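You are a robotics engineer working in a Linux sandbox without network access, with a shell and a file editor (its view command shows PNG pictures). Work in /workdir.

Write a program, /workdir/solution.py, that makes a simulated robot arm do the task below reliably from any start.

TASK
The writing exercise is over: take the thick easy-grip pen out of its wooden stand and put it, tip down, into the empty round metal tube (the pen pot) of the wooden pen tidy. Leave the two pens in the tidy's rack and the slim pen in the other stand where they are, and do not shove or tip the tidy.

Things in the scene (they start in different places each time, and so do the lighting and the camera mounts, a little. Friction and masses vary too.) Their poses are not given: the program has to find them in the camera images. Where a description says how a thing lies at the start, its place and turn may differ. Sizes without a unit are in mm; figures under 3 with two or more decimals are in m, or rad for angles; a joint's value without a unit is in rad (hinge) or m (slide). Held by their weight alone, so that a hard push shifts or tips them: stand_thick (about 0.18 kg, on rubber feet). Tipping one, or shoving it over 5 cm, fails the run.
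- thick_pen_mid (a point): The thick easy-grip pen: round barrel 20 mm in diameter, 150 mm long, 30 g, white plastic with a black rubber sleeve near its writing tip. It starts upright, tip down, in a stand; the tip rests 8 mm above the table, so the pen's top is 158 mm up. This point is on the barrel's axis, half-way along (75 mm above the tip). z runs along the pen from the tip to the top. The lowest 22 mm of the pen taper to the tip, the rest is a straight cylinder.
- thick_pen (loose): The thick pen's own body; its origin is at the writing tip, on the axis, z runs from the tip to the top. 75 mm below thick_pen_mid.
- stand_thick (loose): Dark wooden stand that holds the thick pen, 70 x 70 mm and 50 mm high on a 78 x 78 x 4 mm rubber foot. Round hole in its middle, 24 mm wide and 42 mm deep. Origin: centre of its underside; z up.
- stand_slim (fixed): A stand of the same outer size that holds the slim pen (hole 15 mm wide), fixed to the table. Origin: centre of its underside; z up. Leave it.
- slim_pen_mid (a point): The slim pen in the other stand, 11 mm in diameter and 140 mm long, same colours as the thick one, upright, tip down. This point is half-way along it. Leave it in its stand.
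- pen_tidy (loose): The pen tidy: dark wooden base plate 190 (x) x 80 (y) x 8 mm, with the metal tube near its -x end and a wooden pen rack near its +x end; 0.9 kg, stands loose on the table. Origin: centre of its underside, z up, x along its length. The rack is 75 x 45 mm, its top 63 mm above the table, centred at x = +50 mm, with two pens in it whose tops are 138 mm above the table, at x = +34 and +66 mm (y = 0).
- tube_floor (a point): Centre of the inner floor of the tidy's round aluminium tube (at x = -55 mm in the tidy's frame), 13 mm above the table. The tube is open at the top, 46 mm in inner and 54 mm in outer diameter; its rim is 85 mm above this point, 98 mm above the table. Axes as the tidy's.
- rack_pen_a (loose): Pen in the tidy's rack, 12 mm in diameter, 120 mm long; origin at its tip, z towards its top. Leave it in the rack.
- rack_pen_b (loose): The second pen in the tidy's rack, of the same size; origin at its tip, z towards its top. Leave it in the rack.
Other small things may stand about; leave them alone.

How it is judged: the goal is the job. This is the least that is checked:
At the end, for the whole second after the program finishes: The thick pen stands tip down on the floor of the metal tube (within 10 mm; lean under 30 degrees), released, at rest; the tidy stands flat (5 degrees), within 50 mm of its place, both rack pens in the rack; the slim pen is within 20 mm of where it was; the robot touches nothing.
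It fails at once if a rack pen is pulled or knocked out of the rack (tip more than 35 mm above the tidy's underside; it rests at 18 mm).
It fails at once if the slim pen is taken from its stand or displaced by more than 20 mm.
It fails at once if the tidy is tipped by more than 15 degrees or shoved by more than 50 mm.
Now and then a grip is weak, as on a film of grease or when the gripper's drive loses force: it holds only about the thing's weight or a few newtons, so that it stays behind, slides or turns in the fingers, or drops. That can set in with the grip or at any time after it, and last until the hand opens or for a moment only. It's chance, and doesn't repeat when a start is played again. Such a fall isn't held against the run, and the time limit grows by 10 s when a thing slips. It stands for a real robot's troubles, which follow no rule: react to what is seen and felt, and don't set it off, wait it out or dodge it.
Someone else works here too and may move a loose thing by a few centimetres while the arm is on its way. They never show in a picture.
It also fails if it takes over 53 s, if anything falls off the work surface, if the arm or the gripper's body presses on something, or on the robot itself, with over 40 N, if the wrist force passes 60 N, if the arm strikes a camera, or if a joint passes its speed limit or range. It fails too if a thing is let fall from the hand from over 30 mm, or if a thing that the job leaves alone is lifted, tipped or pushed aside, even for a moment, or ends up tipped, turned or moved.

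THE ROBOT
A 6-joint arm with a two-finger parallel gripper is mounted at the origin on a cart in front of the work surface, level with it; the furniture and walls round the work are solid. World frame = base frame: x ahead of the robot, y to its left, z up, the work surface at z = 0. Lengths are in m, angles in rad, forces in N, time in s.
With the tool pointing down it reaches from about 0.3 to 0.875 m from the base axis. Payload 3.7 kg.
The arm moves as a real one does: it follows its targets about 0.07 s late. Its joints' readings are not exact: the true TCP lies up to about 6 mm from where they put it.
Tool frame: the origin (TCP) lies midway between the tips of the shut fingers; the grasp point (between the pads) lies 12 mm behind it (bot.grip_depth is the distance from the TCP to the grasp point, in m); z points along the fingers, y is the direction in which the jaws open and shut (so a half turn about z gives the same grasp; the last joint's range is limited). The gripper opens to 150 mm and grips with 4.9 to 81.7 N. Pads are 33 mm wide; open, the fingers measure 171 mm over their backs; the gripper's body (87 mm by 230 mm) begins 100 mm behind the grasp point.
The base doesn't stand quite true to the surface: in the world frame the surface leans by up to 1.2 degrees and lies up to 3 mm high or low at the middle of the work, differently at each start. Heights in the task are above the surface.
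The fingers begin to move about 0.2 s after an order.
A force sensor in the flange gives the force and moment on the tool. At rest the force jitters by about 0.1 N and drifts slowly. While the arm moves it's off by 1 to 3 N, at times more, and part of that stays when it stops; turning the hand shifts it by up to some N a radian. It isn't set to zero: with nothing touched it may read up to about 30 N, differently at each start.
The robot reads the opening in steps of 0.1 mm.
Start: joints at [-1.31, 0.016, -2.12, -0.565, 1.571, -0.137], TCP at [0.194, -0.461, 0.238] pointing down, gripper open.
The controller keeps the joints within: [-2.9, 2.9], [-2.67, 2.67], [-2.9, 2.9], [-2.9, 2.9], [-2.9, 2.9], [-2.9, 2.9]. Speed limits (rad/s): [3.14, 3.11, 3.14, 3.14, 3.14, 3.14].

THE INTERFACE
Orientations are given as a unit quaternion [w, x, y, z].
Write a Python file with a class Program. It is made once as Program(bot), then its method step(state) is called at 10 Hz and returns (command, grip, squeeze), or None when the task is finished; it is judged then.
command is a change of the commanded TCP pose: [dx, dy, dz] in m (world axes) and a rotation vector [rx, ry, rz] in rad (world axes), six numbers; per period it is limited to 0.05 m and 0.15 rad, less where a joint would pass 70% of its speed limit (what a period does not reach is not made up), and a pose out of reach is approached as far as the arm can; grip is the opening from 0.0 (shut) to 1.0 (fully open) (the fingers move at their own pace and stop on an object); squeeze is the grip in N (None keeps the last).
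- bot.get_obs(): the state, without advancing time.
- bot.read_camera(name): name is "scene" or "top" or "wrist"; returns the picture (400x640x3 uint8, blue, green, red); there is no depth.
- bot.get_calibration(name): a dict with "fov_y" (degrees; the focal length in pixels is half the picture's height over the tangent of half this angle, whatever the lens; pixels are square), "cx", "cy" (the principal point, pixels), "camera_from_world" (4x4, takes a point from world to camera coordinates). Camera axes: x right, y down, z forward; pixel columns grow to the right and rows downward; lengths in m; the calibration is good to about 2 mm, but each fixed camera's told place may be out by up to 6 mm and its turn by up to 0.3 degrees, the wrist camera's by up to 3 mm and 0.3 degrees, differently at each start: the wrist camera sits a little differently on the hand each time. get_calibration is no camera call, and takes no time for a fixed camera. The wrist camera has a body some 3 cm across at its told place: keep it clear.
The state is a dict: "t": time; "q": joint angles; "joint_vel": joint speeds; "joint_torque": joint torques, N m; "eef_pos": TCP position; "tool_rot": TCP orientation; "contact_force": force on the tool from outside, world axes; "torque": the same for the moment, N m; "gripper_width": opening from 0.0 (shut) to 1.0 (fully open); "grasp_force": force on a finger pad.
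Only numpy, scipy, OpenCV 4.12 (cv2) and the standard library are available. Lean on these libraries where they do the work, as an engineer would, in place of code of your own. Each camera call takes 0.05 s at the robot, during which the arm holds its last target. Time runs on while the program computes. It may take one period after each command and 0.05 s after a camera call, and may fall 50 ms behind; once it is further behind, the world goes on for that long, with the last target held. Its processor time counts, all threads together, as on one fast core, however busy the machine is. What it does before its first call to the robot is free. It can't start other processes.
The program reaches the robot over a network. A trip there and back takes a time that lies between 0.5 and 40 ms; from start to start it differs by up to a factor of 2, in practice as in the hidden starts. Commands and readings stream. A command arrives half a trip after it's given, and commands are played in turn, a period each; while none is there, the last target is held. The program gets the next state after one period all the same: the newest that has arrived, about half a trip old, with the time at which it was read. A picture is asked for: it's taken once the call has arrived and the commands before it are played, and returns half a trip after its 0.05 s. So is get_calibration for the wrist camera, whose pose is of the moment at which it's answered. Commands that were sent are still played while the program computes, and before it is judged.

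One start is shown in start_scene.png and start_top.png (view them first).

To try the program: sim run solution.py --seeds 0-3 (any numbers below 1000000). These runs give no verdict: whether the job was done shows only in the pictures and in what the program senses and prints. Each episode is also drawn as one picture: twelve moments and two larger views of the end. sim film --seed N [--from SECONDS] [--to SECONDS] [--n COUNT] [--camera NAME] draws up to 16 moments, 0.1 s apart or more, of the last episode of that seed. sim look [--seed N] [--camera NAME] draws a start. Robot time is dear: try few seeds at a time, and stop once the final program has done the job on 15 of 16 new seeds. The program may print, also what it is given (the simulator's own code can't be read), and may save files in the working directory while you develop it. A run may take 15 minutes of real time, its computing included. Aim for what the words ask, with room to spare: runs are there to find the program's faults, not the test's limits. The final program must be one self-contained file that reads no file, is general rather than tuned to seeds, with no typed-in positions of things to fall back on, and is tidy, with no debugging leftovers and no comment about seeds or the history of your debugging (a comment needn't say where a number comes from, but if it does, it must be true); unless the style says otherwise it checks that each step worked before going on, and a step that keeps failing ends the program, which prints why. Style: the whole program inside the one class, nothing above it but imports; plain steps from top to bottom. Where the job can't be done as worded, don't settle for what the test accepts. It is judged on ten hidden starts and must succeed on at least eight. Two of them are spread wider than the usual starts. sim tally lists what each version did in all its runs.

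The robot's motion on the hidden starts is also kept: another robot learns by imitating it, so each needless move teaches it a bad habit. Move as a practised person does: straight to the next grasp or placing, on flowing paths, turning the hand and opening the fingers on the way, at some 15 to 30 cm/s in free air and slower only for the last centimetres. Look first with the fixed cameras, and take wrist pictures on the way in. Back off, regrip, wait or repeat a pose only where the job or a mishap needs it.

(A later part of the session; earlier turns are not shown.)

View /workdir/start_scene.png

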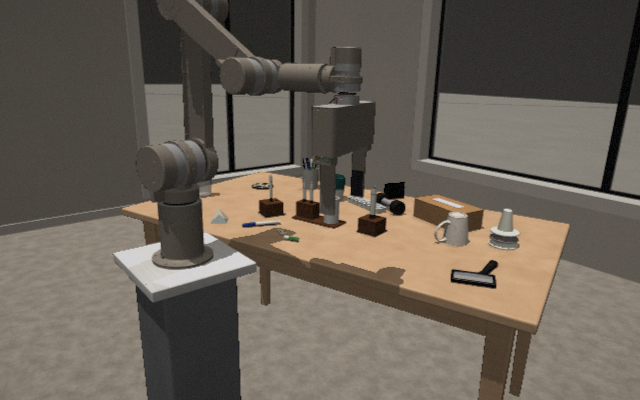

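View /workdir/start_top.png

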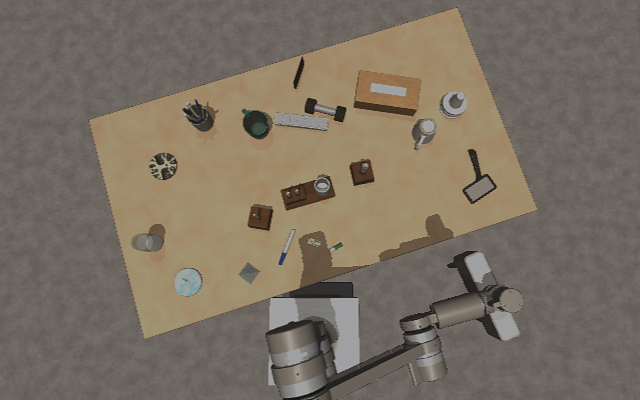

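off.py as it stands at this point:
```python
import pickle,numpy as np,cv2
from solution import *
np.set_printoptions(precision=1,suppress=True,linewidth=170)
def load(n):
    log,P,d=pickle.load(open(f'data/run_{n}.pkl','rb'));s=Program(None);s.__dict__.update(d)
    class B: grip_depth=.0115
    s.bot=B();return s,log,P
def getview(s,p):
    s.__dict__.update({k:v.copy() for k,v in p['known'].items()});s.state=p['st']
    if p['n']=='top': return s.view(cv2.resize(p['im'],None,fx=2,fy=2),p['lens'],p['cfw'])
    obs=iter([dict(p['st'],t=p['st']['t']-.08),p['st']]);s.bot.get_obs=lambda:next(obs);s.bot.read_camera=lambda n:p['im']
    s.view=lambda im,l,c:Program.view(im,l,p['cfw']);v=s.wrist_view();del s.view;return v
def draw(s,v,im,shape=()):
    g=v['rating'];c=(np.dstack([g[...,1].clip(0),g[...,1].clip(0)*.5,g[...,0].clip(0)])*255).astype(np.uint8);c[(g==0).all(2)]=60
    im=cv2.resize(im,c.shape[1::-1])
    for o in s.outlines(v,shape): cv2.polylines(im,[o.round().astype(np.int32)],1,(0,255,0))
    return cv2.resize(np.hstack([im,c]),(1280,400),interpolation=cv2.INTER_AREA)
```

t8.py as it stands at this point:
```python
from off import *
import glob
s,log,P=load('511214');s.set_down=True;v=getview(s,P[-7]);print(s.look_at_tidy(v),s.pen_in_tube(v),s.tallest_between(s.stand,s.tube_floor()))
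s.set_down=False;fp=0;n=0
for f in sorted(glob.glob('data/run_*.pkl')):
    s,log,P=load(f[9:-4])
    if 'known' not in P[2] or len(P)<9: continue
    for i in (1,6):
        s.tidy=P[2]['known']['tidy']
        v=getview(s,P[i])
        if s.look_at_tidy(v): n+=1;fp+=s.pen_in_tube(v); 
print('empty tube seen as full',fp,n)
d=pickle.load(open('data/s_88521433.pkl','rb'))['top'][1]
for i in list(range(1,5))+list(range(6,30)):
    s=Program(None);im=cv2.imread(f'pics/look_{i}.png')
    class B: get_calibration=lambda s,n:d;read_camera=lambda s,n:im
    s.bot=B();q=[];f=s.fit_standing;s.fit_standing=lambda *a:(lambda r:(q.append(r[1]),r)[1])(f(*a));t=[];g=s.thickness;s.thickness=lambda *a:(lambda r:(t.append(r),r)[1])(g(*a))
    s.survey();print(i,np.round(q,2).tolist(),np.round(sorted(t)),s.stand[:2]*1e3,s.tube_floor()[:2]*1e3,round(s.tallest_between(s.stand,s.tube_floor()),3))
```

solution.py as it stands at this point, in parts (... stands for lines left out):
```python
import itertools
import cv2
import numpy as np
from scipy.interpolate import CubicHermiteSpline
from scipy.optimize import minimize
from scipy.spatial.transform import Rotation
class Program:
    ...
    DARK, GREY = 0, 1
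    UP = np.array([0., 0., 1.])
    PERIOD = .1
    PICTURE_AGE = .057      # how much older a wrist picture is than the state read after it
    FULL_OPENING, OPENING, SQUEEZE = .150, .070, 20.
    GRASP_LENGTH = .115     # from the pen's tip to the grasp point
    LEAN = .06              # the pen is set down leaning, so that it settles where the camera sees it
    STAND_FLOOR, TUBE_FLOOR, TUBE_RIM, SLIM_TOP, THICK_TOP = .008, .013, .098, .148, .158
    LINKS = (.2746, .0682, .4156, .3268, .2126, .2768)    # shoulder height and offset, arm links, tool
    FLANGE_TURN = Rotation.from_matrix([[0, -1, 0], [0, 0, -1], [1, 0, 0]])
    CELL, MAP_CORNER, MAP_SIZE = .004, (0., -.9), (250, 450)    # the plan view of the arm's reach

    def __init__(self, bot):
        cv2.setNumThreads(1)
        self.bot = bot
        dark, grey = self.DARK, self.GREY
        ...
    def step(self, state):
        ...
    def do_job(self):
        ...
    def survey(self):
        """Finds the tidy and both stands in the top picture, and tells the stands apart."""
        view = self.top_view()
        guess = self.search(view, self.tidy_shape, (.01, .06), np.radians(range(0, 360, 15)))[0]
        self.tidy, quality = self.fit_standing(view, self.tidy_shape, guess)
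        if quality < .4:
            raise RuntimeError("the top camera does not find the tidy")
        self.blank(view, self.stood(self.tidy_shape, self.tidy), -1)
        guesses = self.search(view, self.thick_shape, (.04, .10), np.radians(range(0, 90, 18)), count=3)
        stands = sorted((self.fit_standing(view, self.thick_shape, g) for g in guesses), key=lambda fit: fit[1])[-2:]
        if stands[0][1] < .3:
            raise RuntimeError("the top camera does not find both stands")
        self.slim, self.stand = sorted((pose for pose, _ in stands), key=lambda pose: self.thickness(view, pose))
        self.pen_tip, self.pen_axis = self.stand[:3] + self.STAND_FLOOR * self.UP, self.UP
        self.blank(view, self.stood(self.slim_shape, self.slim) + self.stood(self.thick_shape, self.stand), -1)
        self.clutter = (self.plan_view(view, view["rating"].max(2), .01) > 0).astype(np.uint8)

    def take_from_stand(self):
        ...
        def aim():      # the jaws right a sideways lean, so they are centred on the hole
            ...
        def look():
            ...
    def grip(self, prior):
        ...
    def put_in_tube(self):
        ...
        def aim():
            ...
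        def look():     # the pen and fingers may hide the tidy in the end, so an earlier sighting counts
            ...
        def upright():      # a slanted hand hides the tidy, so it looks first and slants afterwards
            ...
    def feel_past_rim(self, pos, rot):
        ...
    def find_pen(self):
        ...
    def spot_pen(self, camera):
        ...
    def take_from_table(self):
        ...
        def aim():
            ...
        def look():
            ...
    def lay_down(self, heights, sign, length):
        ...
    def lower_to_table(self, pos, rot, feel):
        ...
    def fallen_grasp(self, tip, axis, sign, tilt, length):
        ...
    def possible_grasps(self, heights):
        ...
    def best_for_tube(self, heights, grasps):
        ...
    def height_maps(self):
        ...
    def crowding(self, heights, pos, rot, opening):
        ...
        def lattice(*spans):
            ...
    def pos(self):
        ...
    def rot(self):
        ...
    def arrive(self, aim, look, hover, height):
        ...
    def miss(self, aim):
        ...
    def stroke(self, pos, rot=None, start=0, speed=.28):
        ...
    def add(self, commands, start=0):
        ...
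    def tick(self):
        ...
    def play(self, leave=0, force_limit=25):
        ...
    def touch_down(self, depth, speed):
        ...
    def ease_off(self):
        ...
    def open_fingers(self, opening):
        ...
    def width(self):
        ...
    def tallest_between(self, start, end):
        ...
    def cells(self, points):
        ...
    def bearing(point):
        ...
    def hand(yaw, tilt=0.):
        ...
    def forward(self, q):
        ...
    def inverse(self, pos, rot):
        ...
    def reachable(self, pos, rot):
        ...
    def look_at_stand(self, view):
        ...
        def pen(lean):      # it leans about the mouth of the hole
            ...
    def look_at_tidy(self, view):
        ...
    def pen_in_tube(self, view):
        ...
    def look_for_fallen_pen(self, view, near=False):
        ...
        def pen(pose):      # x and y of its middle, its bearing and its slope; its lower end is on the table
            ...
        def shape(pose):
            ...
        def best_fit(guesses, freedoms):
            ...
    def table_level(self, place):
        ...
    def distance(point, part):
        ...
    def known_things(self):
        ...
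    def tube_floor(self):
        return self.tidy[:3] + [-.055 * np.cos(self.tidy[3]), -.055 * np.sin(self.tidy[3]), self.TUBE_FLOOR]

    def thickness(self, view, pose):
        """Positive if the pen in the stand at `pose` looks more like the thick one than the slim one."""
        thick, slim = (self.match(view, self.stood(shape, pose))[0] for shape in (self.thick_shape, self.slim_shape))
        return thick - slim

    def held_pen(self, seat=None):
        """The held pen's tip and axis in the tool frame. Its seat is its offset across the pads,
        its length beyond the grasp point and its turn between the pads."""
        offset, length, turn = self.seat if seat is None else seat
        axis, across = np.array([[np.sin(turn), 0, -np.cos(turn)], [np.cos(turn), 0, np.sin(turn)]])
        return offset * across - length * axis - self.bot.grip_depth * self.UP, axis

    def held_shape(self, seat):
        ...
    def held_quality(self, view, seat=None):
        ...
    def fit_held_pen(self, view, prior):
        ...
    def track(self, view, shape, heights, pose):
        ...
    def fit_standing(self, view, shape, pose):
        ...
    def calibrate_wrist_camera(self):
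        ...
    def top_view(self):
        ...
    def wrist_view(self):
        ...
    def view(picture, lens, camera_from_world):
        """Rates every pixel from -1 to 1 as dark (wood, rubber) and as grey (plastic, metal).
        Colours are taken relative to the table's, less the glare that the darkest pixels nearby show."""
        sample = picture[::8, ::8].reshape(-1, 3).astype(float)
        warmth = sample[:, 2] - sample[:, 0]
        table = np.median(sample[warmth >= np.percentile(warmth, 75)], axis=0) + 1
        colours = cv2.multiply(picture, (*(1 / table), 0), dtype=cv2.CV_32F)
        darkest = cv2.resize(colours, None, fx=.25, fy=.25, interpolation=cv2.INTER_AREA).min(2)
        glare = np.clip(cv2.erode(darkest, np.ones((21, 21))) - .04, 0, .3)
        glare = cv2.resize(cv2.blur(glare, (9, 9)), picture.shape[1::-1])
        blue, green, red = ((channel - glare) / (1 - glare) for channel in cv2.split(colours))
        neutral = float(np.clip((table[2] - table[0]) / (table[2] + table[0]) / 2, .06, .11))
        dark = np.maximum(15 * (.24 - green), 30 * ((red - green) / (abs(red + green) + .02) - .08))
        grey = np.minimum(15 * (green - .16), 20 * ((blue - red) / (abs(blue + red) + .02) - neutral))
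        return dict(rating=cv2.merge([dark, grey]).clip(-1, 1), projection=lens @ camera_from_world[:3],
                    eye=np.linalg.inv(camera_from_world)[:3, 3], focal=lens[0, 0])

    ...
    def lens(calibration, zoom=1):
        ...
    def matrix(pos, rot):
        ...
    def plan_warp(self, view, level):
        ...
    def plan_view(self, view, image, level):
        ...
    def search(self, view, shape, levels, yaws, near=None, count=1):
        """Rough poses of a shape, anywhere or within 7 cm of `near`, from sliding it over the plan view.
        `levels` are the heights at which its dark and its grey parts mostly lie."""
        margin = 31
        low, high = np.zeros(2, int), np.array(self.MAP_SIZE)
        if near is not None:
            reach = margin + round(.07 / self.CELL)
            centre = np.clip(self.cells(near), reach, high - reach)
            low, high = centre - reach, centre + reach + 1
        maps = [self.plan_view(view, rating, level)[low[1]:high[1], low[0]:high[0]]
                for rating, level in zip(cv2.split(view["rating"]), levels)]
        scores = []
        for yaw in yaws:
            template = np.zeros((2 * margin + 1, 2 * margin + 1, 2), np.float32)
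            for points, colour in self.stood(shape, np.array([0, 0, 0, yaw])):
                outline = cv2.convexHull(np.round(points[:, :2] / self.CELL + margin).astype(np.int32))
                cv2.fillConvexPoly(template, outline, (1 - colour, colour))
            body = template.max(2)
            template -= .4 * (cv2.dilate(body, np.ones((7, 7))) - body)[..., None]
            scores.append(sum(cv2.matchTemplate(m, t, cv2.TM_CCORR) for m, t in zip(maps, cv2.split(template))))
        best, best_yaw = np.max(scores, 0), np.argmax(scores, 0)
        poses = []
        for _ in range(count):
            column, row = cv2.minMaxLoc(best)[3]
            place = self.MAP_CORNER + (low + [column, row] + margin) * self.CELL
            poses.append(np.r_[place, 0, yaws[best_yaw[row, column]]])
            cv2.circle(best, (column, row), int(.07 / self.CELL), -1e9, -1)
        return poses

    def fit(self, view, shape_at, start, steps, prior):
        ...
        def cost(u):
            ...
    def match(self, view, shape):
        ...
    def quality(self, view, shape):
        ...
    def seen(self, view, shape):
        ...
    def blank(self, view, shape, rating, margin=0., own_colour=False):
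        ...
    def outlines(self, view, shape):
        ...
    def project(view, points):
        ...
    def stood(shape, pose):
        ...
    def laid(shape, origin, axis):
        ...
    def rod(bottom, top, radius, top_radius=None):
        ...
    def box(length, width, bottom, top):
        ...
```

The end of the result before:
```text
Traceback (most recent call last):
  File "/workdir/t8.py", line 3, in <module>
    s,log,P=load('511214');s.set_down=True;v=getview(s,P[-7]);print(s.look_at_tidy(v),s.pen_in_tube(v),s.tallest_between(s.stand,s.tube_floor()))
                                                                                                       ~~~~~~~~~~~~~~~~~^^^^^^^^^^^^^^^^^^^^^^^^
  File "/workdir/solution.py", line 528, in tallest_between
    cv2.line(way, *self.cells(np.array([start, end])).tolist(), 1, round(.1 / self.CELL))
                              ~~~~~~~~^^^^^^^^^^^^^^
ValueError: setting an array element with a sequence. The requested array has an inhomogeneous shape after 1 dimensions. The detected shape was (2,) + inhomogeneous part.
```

```bash
cd /workdir; sed -i 's/tallest_between(s.stand,/tallest_between(s.stand[:3],/' t8.py; python3 t8.py
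```

```text
True True 0.13983088731765747
empty tube seen as full 0 34
1 [0.85, 0.87, 0.78, 0.1] [-107.  194.] [614.6  29.7] [468.3 367.3] 0.098
2 [0.85, 0.78, 0.8, 0.35] [-100.  181.] [ 593.9 -236.8] [474.1 346.9] 0.098
3 [0.81, 0.81, 0.69, 0.24] [-143.  172.] [583.6 308.5] [522.9 166.7] 0.098
4 [0.83, 0.72, 0.82, 0.36] [-174.  175.] [ 429.8 -249. ] [552.6 250.4] 0.098
6 [0.81, 0.73, 0.74, -0.06] [-131.  178.] [521.8 -46.8] [501.5 356.6] 0.138
7 [0.86, 0.79, 0.84, 0.09] [-160.  183.] [625.3 -72.4] [652.5 318.2] 0.098
8 [0.87, 0.85, 0.81, 0.31] [-94. 210.] [ 627.6 -300.8] [633.4 279.8] 0.098
9 [0.9, 0.83, 0.92, 0.31] [-158.  171.] [473.9 280.8] [ 439.4 -334.8] 0.098
10 [0.84, 0.7, 0.76, 0.0] [-189.  152.] [613.1 -60.4] [565.6 301.1] 0.138
11 [0.89, 0.79, 0.89, 0.15] [-157.  168.] [491.4 304. ] [ 480.1 -291.5] 0.138
12 [0.82, 0.81, 0.66, -0.17] [-152.  207.] [599.6 253.9] [ 536.9 -321.8] 0.098
13 [0.84, 0.72, 0.78, 0.11] [-160.  178.] [ 512.  -200.2] [360.9 415. ] 0.098
14 [0.75, 0.76, 0.82, -0.16] [-92. 220.] [525.6 349.7] [ 515.  -282.5] 0.098
15 [0.84, 0.85, 0.73, 0.2] [-174.   96.] [581.1  45. ] [ 447.8 -345.9] 0.138
16 [0.83, 0.78, 0.7, -0.01] [-216.  164.] [568.   94.6] [ 588.2 -129.5] 0.097
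17 [0.81, 0.72, 0.8, 0.02] [-125.  179.] [639.6 317.3] [464.4  -2.2] 0.138
18 [0.84, 0.77, 0.93, 0.63] [-225.   44.] [610.8 231.8] [574.2 -36.9] 0.098
19 [0.85, 0.84, 0.65, 0.77] [-150.  155.] [ 608.7 -108.8] [663.1 150.3] 0.098
20 [0.86, 0.74, 0.8, 0.08] [-139.  202.] [ 584.1 -166.2] [412.5 350.1] 0.138
21 [0.8, 0.67, 0.8, 0.3] [-122.  167.] [448.7 375.4] [ 544.7 -107.7] 0.098
22 [0.87, 0.75, 0.83, -0.02] [-137.  184.] [ 455.2 -349.1] [581.7 312.9] 0.138
23 [0.81, 0.73, 0.78, 0.42] [-109.  217.] [359.7 301.5] [ 587.  -142.8] 0.138
24 [0.82, 0.76, 0.83, 0.17] [-177.  154.] [528.2 -46.1] [ 577.6 -239.8] 0.098
25 [0.82, 0.73, 0.81, 0.04] [-162.  153.] [494.7  -4.6] [617.6 157.1] 0.097
26 [0.87, 0.68, 0.79, 0.31] [-185.  110.] [527.9 316.8] [ 526.2 -321.2] 0.138
27 [0.85, 0.73, 0.8, -0.08] [-149.  178.] [472.7   9.4] [466.4 375.7] 0.138
28 [0.87, 0.79, 0.86, 0.1] [-167.  172.] [434.5 297.3] [ 501.1 -211.7] 0.098
29 [0.87, 0.79, 0.87, 0.15] [-185.  130.] [548.6 -53. ] [ 578. -363.] 0.138
```

```bash
cd /workdir; cat > t9.py <<'E'
from off import *
d=pickle.load(open('data/s_88521433.pkl','rb'))['top'][1];I=[]
for i in (18,19):
    s=Program(None);im=cv2.imread(f'pics/look_{i}.png')
    class B: get_calibration=lambda s,n:d;read_camera=lambda s,n:im
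    s.bot=B();q=[];f=s.fit_standing;s.fit_standing=lambda *a:(lambda r:(q.append(r),r)[1])(f(*a));s.survey();v=s.top_view()
    for p,_ in q[1:]: print(p*1e3,[np.round(s.match(v,s.stood(sh,p))) for sh in (s.thick_shape,s.slim_shape)])
    I.append(draw(s,v,im,sum([s.stood(s.thick_shape,p) for p,_ in q[1:]],[])))
cv2.imwrite('m.png',np.vstack(I))
E
python3 t9.py
```

View /workdir/m.png

```text
[ 615.6 -349.9    0.2  878.1] [array([1448., 1859.]), array([1673., 1840.])]
[610.8 231.8  -0.9  86.6] [array([1753., 1858.]), array([1709., 1856.])]
[ 901.3 -244.2    1.1  461.7] [array([1078., 1685.]), array([1046., 1641.])]
[ 608.7 -108.8   -0.8  908.5] [array([1492., 1757.]), array([1337., 1758.])]
[809.9 238.4   0.1 674.7] [array([1095., 1665.]), array([1201., 1703.])]
[ 423.4 -266.2   -3.4 1494.8] [array([1435., 1840.]), array([1586., 1836.])]
```

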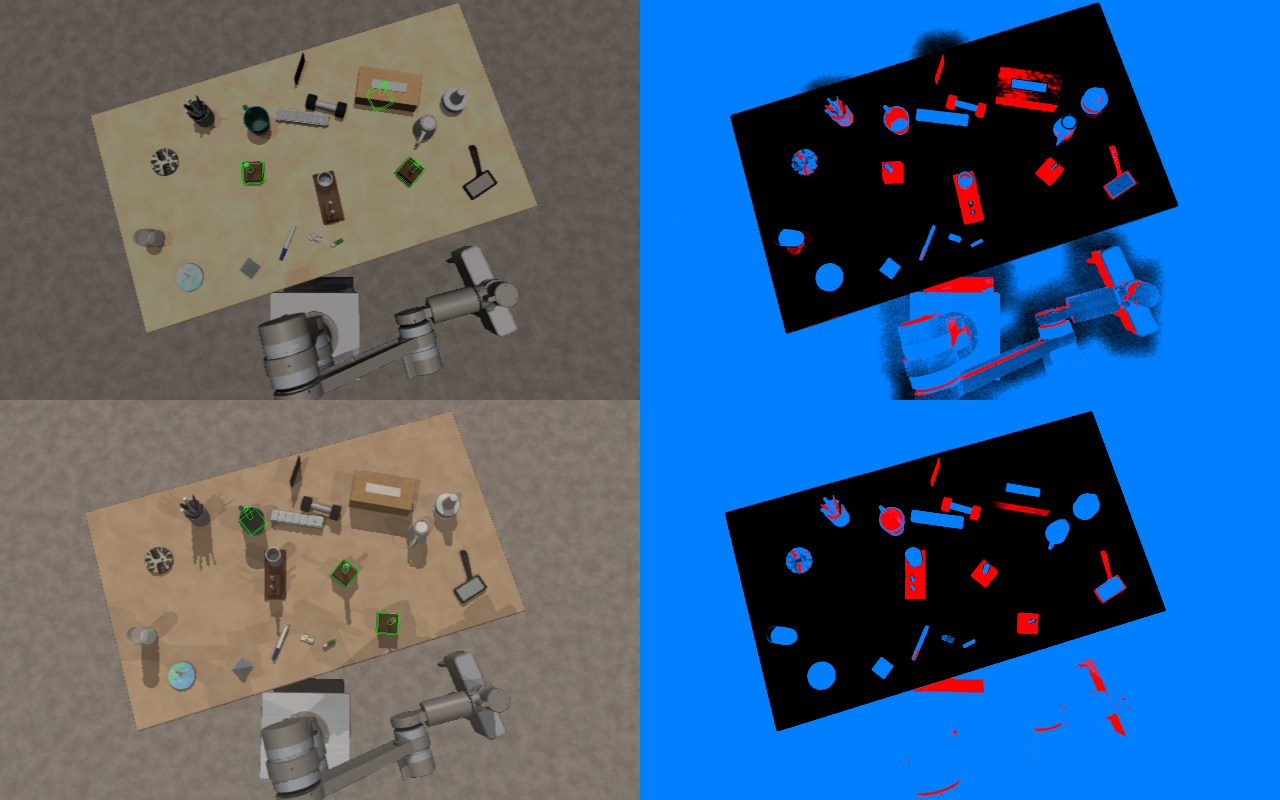

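```bash
cd /workdir; python3 - <<'E'
s=open('solution.py').read()
def rep(a,b):
    global s
    assert s.count(a)==1,a
    s=s.replace(a,b)
def between(a,b,new):
    global s
    i=s.index(a);j=s.index(b,i);s=s[:i]+new+s[j:]
between('''        guess = self.search(view, self.tidy_shape, (.01, .06)''','''        self.pen_tip, self.pen_axis = self.stand[:3]''','''        guesses = self.search(view, self.tidy_shape, (.01, .06), np.radians(range(0, 360, 15)), count=2)
        self.tidy, quality = max((self.fit_standing(view, self.tidy_shape, g) for g in guesses), key=lambda fit: fit[1])
        if quality < .4:
            raise RuntimeError("the top camera does not find the tidy")
        wood = self.redness(view, self.stood(self.tidy_shape[:1], self.tidy))
        self.blank(view, self.stood(self.tidy_shape, self.tidy), -1)

        def likeness(pose):     # a stand holds one pen or the other, and is of the tidy's wood
            quality = max(self.quality(view, self.stood(shape, pose)) for shape in (self.thick_shape, self.slim_shape))
            return quality - 1.5 * abs(self.redness(view, self.stood(self.stand_shape[1:], pose)) - wood)

        guesses = self.search(view, self.thick_shape, (.04, .10), np.radians(range(0, 90, 18)), count=4)
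        stands = sorted((self.fit_standing(view, self.thick_shape, g)[0] for g in guesses), key=likeness)[-2:]
        if likeness(stands[0]) < .2:
            raise RuntimeError("the top camera does not find both stands")
        self.slim, self.stand = sorted(stands, key=lambda pose: self.thickness(view, pose))
''')
rep('''    def held_pen(self''','''    def redness(self, view, shape):
        """The median redness of the pixels under a one-part shape."""
        mask = np.zeros(view["redness"].shape, np.uint8)
        cv2.fillConvexPoly(mask, self.outlines(view, shape)[0].astype(np.int32), 1)
        return np.median(view["redness"][mask > 0]) if mask.any() else -1.

    def held_pen(self''')
rep('''        dark = np.maximum(15 * (.24 - green), 30 * ((red - green) / (abs(red + green) + .02) - .08))
''','''        redness = (red - green) / (abs(red + green) + .02)
        dark = np.maximum(15 * (.24 - green), 30 * (redness - .08))
''')
rep("[:3, 3], focal=lens[0, 0])","[:3, 3], focal=lens[0, 0], redness=redness)")
rep('''        poses = []
        for _ in range(count):
            column, row = cv2.minMaxLoc(best)[3]
            place = self.MAP_CORNER + (low + [column, row] + margin) * self.CELL
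            poses.append(np.r_[place, 0, yaws[best_yaw[row, column]]])
''','''        places = self.MAP_CORNER + (low + margin + np.stack(np.indices(best.shape)[::-1], -1)) * self.CELL
        best[np.linalg.norm(places, axis=2) > self.REACH] = -1e9
        poses = []
        for _ in range(count):
            column, row = cv2.minMaxLoc(best)[3]
            poses.append(np.r_[places[row, column], 0, yaws[best_yaw[row, column]]])
''')
rep("    FLANGE_TURN =","    REACH = .875\n    FLANGE_TURN =")
rep("anywhere or within 7 cm of `near`, from sliding it over the plan view.\n        `levels`","anywhere in reach or within 7 cm of `near`, from sliding it over the\n        plan view. `levels`")
open('solution.py','w').write(s)
E
cat > t9.py <<'E'
from off import *
d=pickle.load(open('data/s_88521433.pkl','rb'))['top'][1]
for i in list(range(1,5))+list(range(6,30)):
    s=Program(None);im=cv2.imread(f'pics/look_{i}.png')
    class B: get_calibration=lambda s,n:d;read_camera=lambda s,n:im
    s.bot=B();q=[];f=s.fit_standing;s.fit_standing=lambda *a:(lambda r:(q.append(r),r)[1])(f(*a));s.survey();v=s.top_view()
    w=s.redness(v,s.stood(s.tidy_shape[:1],s.tidy));s.blank(v,s.stood(s.tidy_shape,s.tidy),-1)
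    print(i,[round(x[1],2) for x in q[:2]],sorted([round(float(max(s.quality(v,s.stood(sh,p)) for sh in(s.thick_shape,s.slim_shape))-1.5*abs(s.redness(v,s.stood(s.stand_shape[1:],p))-w)),2) for p,_ in q[2:]]),s.stand[:2]*1e3)
E
python3 t9.py; awk 'length>120' solution.py; sed -n 1,330p solution.py
```

```text
1 [0.85, 0.04] [-0.84, 0.15, 0.81, 0.84] [614.6  29.7]
2 [0.85, 0.05] [-0.95, -0.72, 0.8, 0.8] [ 593.9 -236.8]
3 [0.81, 0.11] [-0.46, -0.08, 0.76, 0.81] [583.6 308.5]
4 [0.83, 0.33] [-1.05, -0.09, 0.75, 0.78] [ 429.8 -249. ]
6 [0.81, 0.04] [-0.76, -0.34, 0.72, 0.75] [521.8 -46.8]
7 [0.86, 0.01] [-0.74, -0.2, 0.82, 0.86] [625.3 -72.4]
8 [0.87, 0.06] [-0.36, -0.22, 0.83, 0.84] [ 627.6 -300.8]
9 [0.9, 0.09] [-0.52, 0.45, 0.84, 0.87] [473.9 280.8]
10 [0.84, 0.06] [-0.75, -0.46, 0.74, 0.79] [613.1 -60.4]
11 [0.89, 0.23] [-0.5, -0.15, 0.86, 0.87] [491.4 304. ]
12 [0.82, 0.06] [-1.11, -0.35, 0.74, 0.77] [599.6 253.9]
13 [0.84, 0.06] [-0.68, -0.27, 0.76, 0.76] [ 512.  -200.2]
14 [0.75, -0.29] [-0.83, -0.27, 0.65, 0.68] [525.6 349.7]
15 [0.84, 0.12] [-0.47, -0.43, 0.81, 0.84] [581.1  45. ]
16 [0.83, 0.34] [-0.75, -0.02, 0.76, 0.8] [568.   94.6]
17 [0.81, 0.07] [-0.84, -0.18, 0.76, 0.8] [639.6 317.3]
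18 [0.84, 0.13] [-0.6, 0.14, 0.8, 0.84] [610.8 231.8]
19 [0.85, 0.06] [-0.26, 0.02, 0.83, 0.83] [ 608.7 -108.8]
20 [0.86, 0.08] [-0.69, -0.03, 0.78, 0.8] [ 584.1 -166.2]
21 [0.8, 0.08] [-0.83, 0.11, 0.73, 0.79] [448.7 375.4]
22 [0.87, 0.07] [-0.75, -0.11, 0.83, 0.83] [ 455.2 -349.1]
23 [0.81, 0.1] [-0.1, -0.09, 0.72, 0.76] [359.7 301.5]
24 [0.82, -0.01] [-0.6, -0.53, 0.77, 0.8] [528.2 -46.1]
25 [0.82, 0.09] [-0.63, -0.22, 0.78, 0.82] [494.7  -4.6]
26 [0.87, 0.13] [-0.72, 0.32, 0.78, 0.78] [527.9 316.8]
27 [0.85, 0.04] [-0.8, -0.18, 0.79, 0.81] [472.7   9.4]
28 [0.87, 0.18] [-0.8, -0.56, 0.84, 0.85] [434.5 297.3]
29 [0.87, 0.08] [-0.54, -0.08, 0.87, 0.89] [548.6 -53. ]
        for sign, tilt, length in itertools.product((1, -1), np.radians([-50, -25, 0, 20, 30, 40, 50]), (.04, .075, .12)):
            cv2.fillConvexPoly(heights, cv2.convexHull(self.cells(points)), points[:, 2].max() - self.table_level(points[0]))
import itertools

import cv2
import numpy as np
from scipy.interpolate import CubicHermiteSpline
from scipy.optimize import minimize
from scipy.spatial.transform import Rotation


class Program:
    """Moves the thick pen from its stand into the tube of the pen tidy.

    Things are found by drawing their known shapes over a picture sorted into dark and grey
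    pixels. Motion is a sum of smooth, overlapping strokes, so it can be corrected in flight.
    Units are m, rad, N and s. A standing thing's pose is [x, y, z, yaw].
    """

    DARK, GREY = 0, 1
    UP = np.array([0., 0., 1.])
    PERIOD = .1
    PICTURE_AGE = .057      # how much older a wrist picture is than the state read after it
    FULL_OPENING, OPENING, SQUEEZE = .150, .070, 20.
    GRASP_LENGTH = .115     # from the pen's tip to the grasp point
    LEAN = .06              # the pen is set down leaning, so that it settles where the camera sees it
    STAND_FLOOR, TUBE_FLOOR, TUBE_RIM, SLIM_TOP, THICK_TOP = .008, .013, .098, .148, .158
    LINKS = (.2746, .0682, .4156, .3268, .2126, .2768)    # shoulder height and offset, arm links, tool
    REACH = .875
    FLANGE_TURN = Rotation.from_matrix([[0, -1, 0], [0, 0, -1], [1, 0, 0]])
    CELL, MAP_CORNER, MAP_SIZE = .004, (0., -.9), (250, 450)    # the plan view of the arm's reach

    def __init__(self, bot):
        cv2.setNumThreads(1)
        self.bot = bot
        dark, grey = self.DARK, self.GREY
        self.pen_shape = [(self.rod(0, .022, .001, .009), grey), (self.rod(.022, .054, .010), dark),
                          (self.rod(.054, .142, .010), grey), (self.rod(.142, .150, .0058), grey)]
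        self.barrel_shape = [(self.rod(.054, .133, .010), grey), (self.rod(.133, .150, .0058), grey)]   # from above
        self.stand_shape = [(self.box(.078, .078, 0, .004), dark), (self.box(.070, .070, .004, .050), dark)]
        self.thick_shape = self.stand_shape + self.laid(self.barrel_shape, self.STAND_FLOOR * self.UP, self.UP)
        self.slim_shape = self.stand_shape + [(self.rod(.058, self.SLIM_TOP, .0055), grey)]
        self.tidy_shape = [(self.box(.190, .080, 0, .008), dark),
                           (self.box(.075, .045, .008, .063) + [.050, 0, 0], dark),
                           (self.rod(.008, self.TUBE_RIM, .027) - [.055, 0, 0], grey),
                           (self.rod(.068, .138, .006) + [.034, 0, 0], grey),
                           (self.rod(.068, .138, .006) + [.066, 0, 0], grey)]
        self.plan = np.zeros((0, 6))    # the commands still to be sent
        self.opening = self.OPENING
        self.holding = self.set_down = False
        self.job = self.do_job()

    def step(self, state):
        self.state = state
        try:
            return next(self.job, None)
        except RuntimeError as reason:
            print(f"Stopped at {state['t']:.1f} s: {reason}.")
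            return None

    # ---------------------------------------------------------------- the job

    def do_job(self):
        self.sent_pos = self.start_pos = self.state["eef_pos"]
        self.sent_rot = Rotation.from_quat(self.state["tool_rot"], scalar_first=True)
        self.calibrate_wrist_camera()
        self.survey()
        place = "stand"
        for _ in range(5):
            yield from self.take_from_stand() if place == "stand" else self.take_from_table()
            for _ in range(3):
                if self.holding:
                    yield from self.put_in_tube()
            if self.holding:
                raise RuntimeError("the pen does not go into the tube")
            place = yield from self.find_pen()
            print(f"{self.state['t']:.1f} s: the pen is seen {'on' if place == 'table' else 'in'} the {place}.")
            if place == "tube":
                return
        raise RuntimeError("the pen is not in the tube after five tries")

    def survey(self):
        """Finds the tidy and both stands in the top picture, and tells the stands apart."""
        view = self.top_view()
        guesses = self.search(view, self.tidy_shape, (.01, .06), np.radians(range(0, 360, 15)), count=2)
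        self.tidy, quality = max((self.fit_standing(view, self.tidy_shape, g) for g in guesses), key=lambda fit: fit[1])
        if quality < .4:
            raise RuntimeError("the top camera does not find the tidy")
        wood = self.redness(view, self.stood(self.tidy_shape[:1], self.tidy))
        self.blank(view, self.stood(self.tidy_shape, self.tidy), -1)

        def likeness(pose):     # a stand holds one pen or the other, and is of the tidy's wood
            quality = max(self.quality(view, self.stood(shape, pose)) for shape in (self.thick_shape, self.slim_shape))
            return quality - 1.5 * abs(self.redness(view, self.stood(self.stand_shape[1:], pose)) - wood)

        guesses = self.search(view, self.thick_shape, (.04, .10), np.radians(range(0, 90, 18)), count=4)
        stands = sorted((self.fit_standing(view, self.thick_shape, g)[0] for g in guesses), key=likeness)[-2:]
        if likeness(stands[0]) < .2:
            raise RuntimeError("the top camera does not find both stands")
        self.slim, self.stand = sorted(stands, key=lambda pose: self.thickness(view, pose))
        self.pen_tip, self.pen_axis = self.stand[:3] + self.STAND_FLOOR * self.UP, self.UP
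        self.blank(view, self.stood(self.slim_shape, self.slim) + self.stood(self.thick_shape, self.stand), -1)
        self.clutter = (self.plan_view(view, view["rating"].max(2), .01) > 0).astype(np.uint8)

    def take_from_stand(self):
        """Comes down over the standing pen and grips it."""
        rot = self.hand(self.bearing(self.stand))
        side = rot.apply([0, 1, 0])

        def aim():      # the jaws right a sideways lean, so they are centred on the hole
            grasp = self.pen_tip + self.GRASP_LENGTH * self.pen_axis - self.bot.grip_depth * self.UP
            return grasp - side * ((grasp - self.stand[:3]) @ side), rot

        def look():
            return self.look_at_stand(self.wrist_view())

        self.opening, self.placing_yaw = self.OPENING + .1 * abs(self.pen_axis @ side), None
        if not (yield from self.arrive(aim, look, .075, max(self.pos[2], self.THICK_TOP + .035))):
            return
        self.stroke(aim()[0], speed=.16)
        if not (yield from self.play(leave=3, force_limit=12)) or not look() or self.miss(aim) > .012:
            return
        self.stroke(np.r_[aim()[0][:2], self.pos[2]])
        yield from self.grip(prior=(20, 20, 40))

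    def grip(self, prior):
        """Shuts the fingers, once more if they press too weakly, and sees how the pen sits in them.
        `prior` is how firmly its expected seat is trusted."""
        yield from self.play(leave=3)
        for second_try in (False, True):
            if second_try:
                print(f"{self.state['t']:.1f} s: the grip is weak.")
                yield from self.open_fingers(.034)
            self.opening, touching = 0., 0
            for _ in range(15):
                yield from self.tick()
                touching += self.width() < .024
                firm = touching and self.state["grasp_force"] > self.SQUEEZE / 2
                if firm or touching > 3:
                    break
            if not .016 < self.width() < .024:
                return
            if firm:
                break
        to_tool = self.rot.inv()
        x, _, z = to_tool.apply(self.pen_axis)
        turn = np.arctan2(x, -z)
        x, _, z = to_tool.apply(self.pen_tip - self.pos) + self.bot.grip_depth * self.UP
        self.seat = np.array([x * np.cos(turn) + z * np.sin(turn), z * np.cos(turn) - x * np.sin(turn), turn])
        self.holding, self.set_down, self.seat_quality = True, False, 1.
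        self.fit_held_pen(self.wrist_view(), prior)

    def put_in_tube(self):
        """Carries the pen to the tube, lowers it until the floor is felt and lets go."""
        slanted = self.placing_yaw is not None
        yaw = self.placing_yaw if slanted else self.bearing(self.tube_floor())

        def aim():
            rot = self.hand(yaw, self.seat[2] + (0 if slanted else self.LEAN))
            return self.tube_floor() - rot.apply(self.held_pen()[0]), rot

        sightings = []

        def look():     # the pen and fingers may hide the tidy in the end, so an earlier sighting counts
            view = self.wrist_view()
            if self.held_quality(view) < self.seat_quality - .07:       # it has slid or turned
                self.fit_held_pen(view, prior=(100, 2, 5))
            sightings.append(self.look_at_tidy(view))
            return any(sightings)

        def upright():      # a slanted hand hides the tidy, so it looks first and slants afterwards
            return aim()[0], self.hand(yaw)

        tallest = max(self.tallest_between(self.pos, self.tube_floor()), self.SLIM_TOP if slanted else 0)
        height = aim()[0][2] + tallest + .04 - self.TUBE_FLOOR
        hover = (self.SLIM_TOP + .02 if slanted else self.TUBE_RIM + .035) - self.TUBE_FLOOR
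        if not (yield from self.arrive(upright if slanted else aim, look, hover, height)):
            return
        if slanted and not (yield from self.feel_past_rim(*aim())):
            return
        self.stroke(np.r_[self.pos[:2], aim()[0][2] + (.018 if slanted else .012)], speed=.16)
        if not (yield from self.play(leave=1, force_limit=12)):
            return
        if not slanted and look():
            if self.miss(aim) > .012:
                return
            self.stroke(np.r_[aim()[0][:2], self.pos[2]])
        # A weak grip cannot feel the floor, so the pen is also let go once its tip must be there.
        yield from self.touch_down(self.pos[2] - aim()[0][2] + .014, speed=.025)
        self.set_down, self.holding = self.holding, False
        yield from self.open_fingers(self.OPENING)

    def feel_past_rim(self, pos, rot):
        """Slants the hand, which costs accuracy, and eases the pen's taper into the tube's mouth,
        a little to one side if it catches. `pos` is the hand's place with the tip on the floor."""
        slanting = self.stroke(self.pos, rot, start=max(0, len(self.plan) - 3))
        side = rot.apply([0, .008, 0])
        ahead = np.cross(side, self.UP) * np.sign(np.cross(side, self.UP) @ rot.apply(self.UP))
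        for shift in (0 * side, -ahead, ahead, side, -side):
            above = pos + shift + (self.TUBE_RIM - self.TUBE_FLOOR + .012) * self.UP
            self.stroke(above, start=max(0, slanting - 2), speed=.12)
            slanting = 0
            if not (yield from self.play()):
                return False
            if not (yield from self.touch_down(.042, speed=.03)):
                return True
        return False

    def find_pen(self):
        """Lifts the empty hand clear and returns where the pen is: "tube", "stand" or "table"."""
        self.opening = self.OPENING
        upright = self.rot.apply(self.UP)[2] < -.97
        clear = np.r_[self.pos[:2], max(self.pos[2], self.THICK_TOP + (.04 if upright else .08))]
        risen = self.stroke(clear, speed=.2)
        if not upright:
            rot = self.hand(self.bearing(self.rot.apply([0, 1, 0])) + np.pi / 2)
            self.stroke(clear, rot if self.reachable(clear, rot) else self.hand(self.bearing(clear)), start=risen - 2)
        yield from self.play()
        yield from self.open_fingers(self.OPENING)
        place = yield from self.spot_pen(self.wrist_view)
        if not place:       # take the arm out of the top camera's way
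            risen = self.stroke(np.r_[self.pos[:2], self.start_pos[2]])
            self.stroke(self.start_pos, self.hand(self.bearing(self.start_pos)), start=risen - 3)
            yield from self.play()
            place = yield from self.spot_pen(self.top_view)
        if not place:
            raise RuntimeError("neither the wrist camera nor the top camera sees the pen")
        return place

    def spot_pen(self, camera):
        """Where one camera sees the pen, or None. A pen on the table is watched until it lies still."""
        view = camera()
        if self.look_at_tidy(view) and self.pen_in_tube(view):
            return "tube"
        if self.look_at_stand(view):
            return "stand"
        slim = self.track(view, self.slim_shape, (.04, .10), self.slim)
        self.slim = self.slim if slim is None else slim
        before = np.full(3, np.inf)
        for again in range(10):
            if not self.look_for_fallen_pen(view, near=again > 0):
                return None
            if np.linalg.norm((self.pen_tip - before)[:2]) < .006:
                return "table"
            before = self.pen_tip
            yield from self.tick()
            yield from self.tick()
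            view = camera()
        raise RuntimeError("the pen keeps rolling")

    # ---------------------------------------------------------------- picking up a fallen pen

    def take_from_table(self):
        """Grips the fallen pen with the hand slanted towards its tip, so that it can be turned upright.
        If there is no room for that, moves the pen to a place where there is."""
        heights = self.height_maps()
        grasps = self.possible_grasps(heights)
        if not grasps:
            raise RuntimeError("the fallen pen lies where the hand has no room to take it")
        direct = self.best_for_tube(heights, grasps)
        (_, sign, tilt, length, self.opening), self.placing_yaw = direct or (min(grasps), None)

        def aim():
            return self.fallen_grasp(self.pen_tip, self.pen_axis, sign, tilt, length)

        def look():
            return self.look_for_fallen_pen(self.wrist_view(), near=True)

        if not (yield from self.arrive(aim, look, .08, max(self.pos[2], self.THICK_TOP + .05))):
            return
        if not (yield from self.play(force_limit=12)) or not look():
            return
        flat = abs(self.pen_axis[2]) < .15
        if (yield from self.lower_to_table(*aim(), feel=.010 if flat else 0.)):
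            yield from self.grip(prior=(1000, 30, 5000) if flat and sign > 0 else (100, 30, 200))
        if self.holding and not direct:
            yield from self.lay_down(heights, sign, length)

    def lay_down(self, heights, sign, length):
        """Lays the held pen flat in a clear place, pointing so that a slanted hand can take it."""
        room = self.CELL * cv2.distanceTransform(np.uint8((heights[0] == 0) & (self.clutter == 0)), cv2.DIST_L2, 3)
        places = self.MAP_CORNER + self.CELL * np.stack(np.indices(room.shape)[::-1], -1)
        merit = (room.clip(max=.15) - .1 * np.linalg.norm(places - self.pos[:2], axis=2)
                 - (np.abs(np.linalg.norm(places, axis=2) - .55) > .1))
        options = []
        for _ in range(4):
            place = places.reshape(-1, 2)[merit.argmax()]
            merit[np.linalg.norm(places - place, axis=2) < .08] = -np.inf
            for bearing in np.radians(range(0, 360, 30)):
                axis = np.array([np.cos(bearing), np.sin(bearing), 0])
                tip = np.r_[place, self.table_level(place) + .010] - .075 * axis
                laying = self.fallen_grasp(tip, axis, sign, np.pi / 2 - abs(self.seat[2]), length)
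                taking = min(self.crowding(heights, *self.fallen_grasp(tip, axis, side, np.radians(40), .12), .05)
                             for side in (1, -1))
                crowding = self.crowding(heights, *laying, .05) + taking
                if crowding < np.inf:
                    options.append((crowding + np.abs(self.inverse(*laying) - self.state["q"]).max(), laying))
        if not options:
            raise RuntimeError("there is no clear place to lay the pen")
        pos, rot = min(options, key=lambda option: option[0])[1]
        risen = self.stroke(np.r_[self.pos[:2], self.THICK_TOP + .05])
        over = self.stroke(np.r_[pos[:2], self.pos[2]], rot, start=risen - 3)
        self.stroke(pos + .05 * self.UP, start=over - 3, speed=.2)
        if not (yield from self.play(leave=3)) or not (yield from self.lower_to_table(pos, rot, feel=.012)):
            raise RuntimeError("the pen cannot be laid down")
        self.holding = False
        yield from self.open_fingers(.05)

    def lower_to_table(self, pos, rot, feel):
        """Lowers the hand to a pose, slowly at the end, and up to `feel` further if the table is not yet felt."""
        self.stroke(np.r_[pos[:2], self.pos[2]], rot)
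        self.stroke(pos + .012 * self.UP, start=1, speed=.12)
        if not (yield from self.play(force_limit=12)):
            return False
        if (yield from self.touch_down(.012 + feel, speed=.01)):
            self.stroke(self.pos + .001 * self.UP)
        return True

    def fallen_grasp(self, tip, axis, sign, tilt, length):
        """The hand's pose on a lying pen, `length` from its tip and slanted by `tilt`. The camera is
        towards the pen's top if `sign` is 1, and towards its tip if it is -1."""
        rot = self.hand(self.bearing(sign * axis), -sign * tilt)
        pos = tip + length * axis + rot.apply(self.bot.grip_depth * self.UP)
        table = min(tip[2], tip[2] + .133 * axis[2]) - .010
        pos[2] = max(pos[2], table + .0165 * abs(np.sin(tilt)))     # the pads' lower corners stop on the table
        return pos, rot

    def possible_grasps(self, heights):
        """The grasps on the fallen pen that touch nothing else, as (cost, sign, tilt, length, opening)."""
        grasps = []
        for sign, tilt, length in itertools.product((1, -1), np.radians([-50, -25, 0, 20, 30, 40, 50]), (.04, .075, .12)):
            pos, rot = self.fallen_grasp(self.pen_tip, self.pen_axis, sign, tilt, length)
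```

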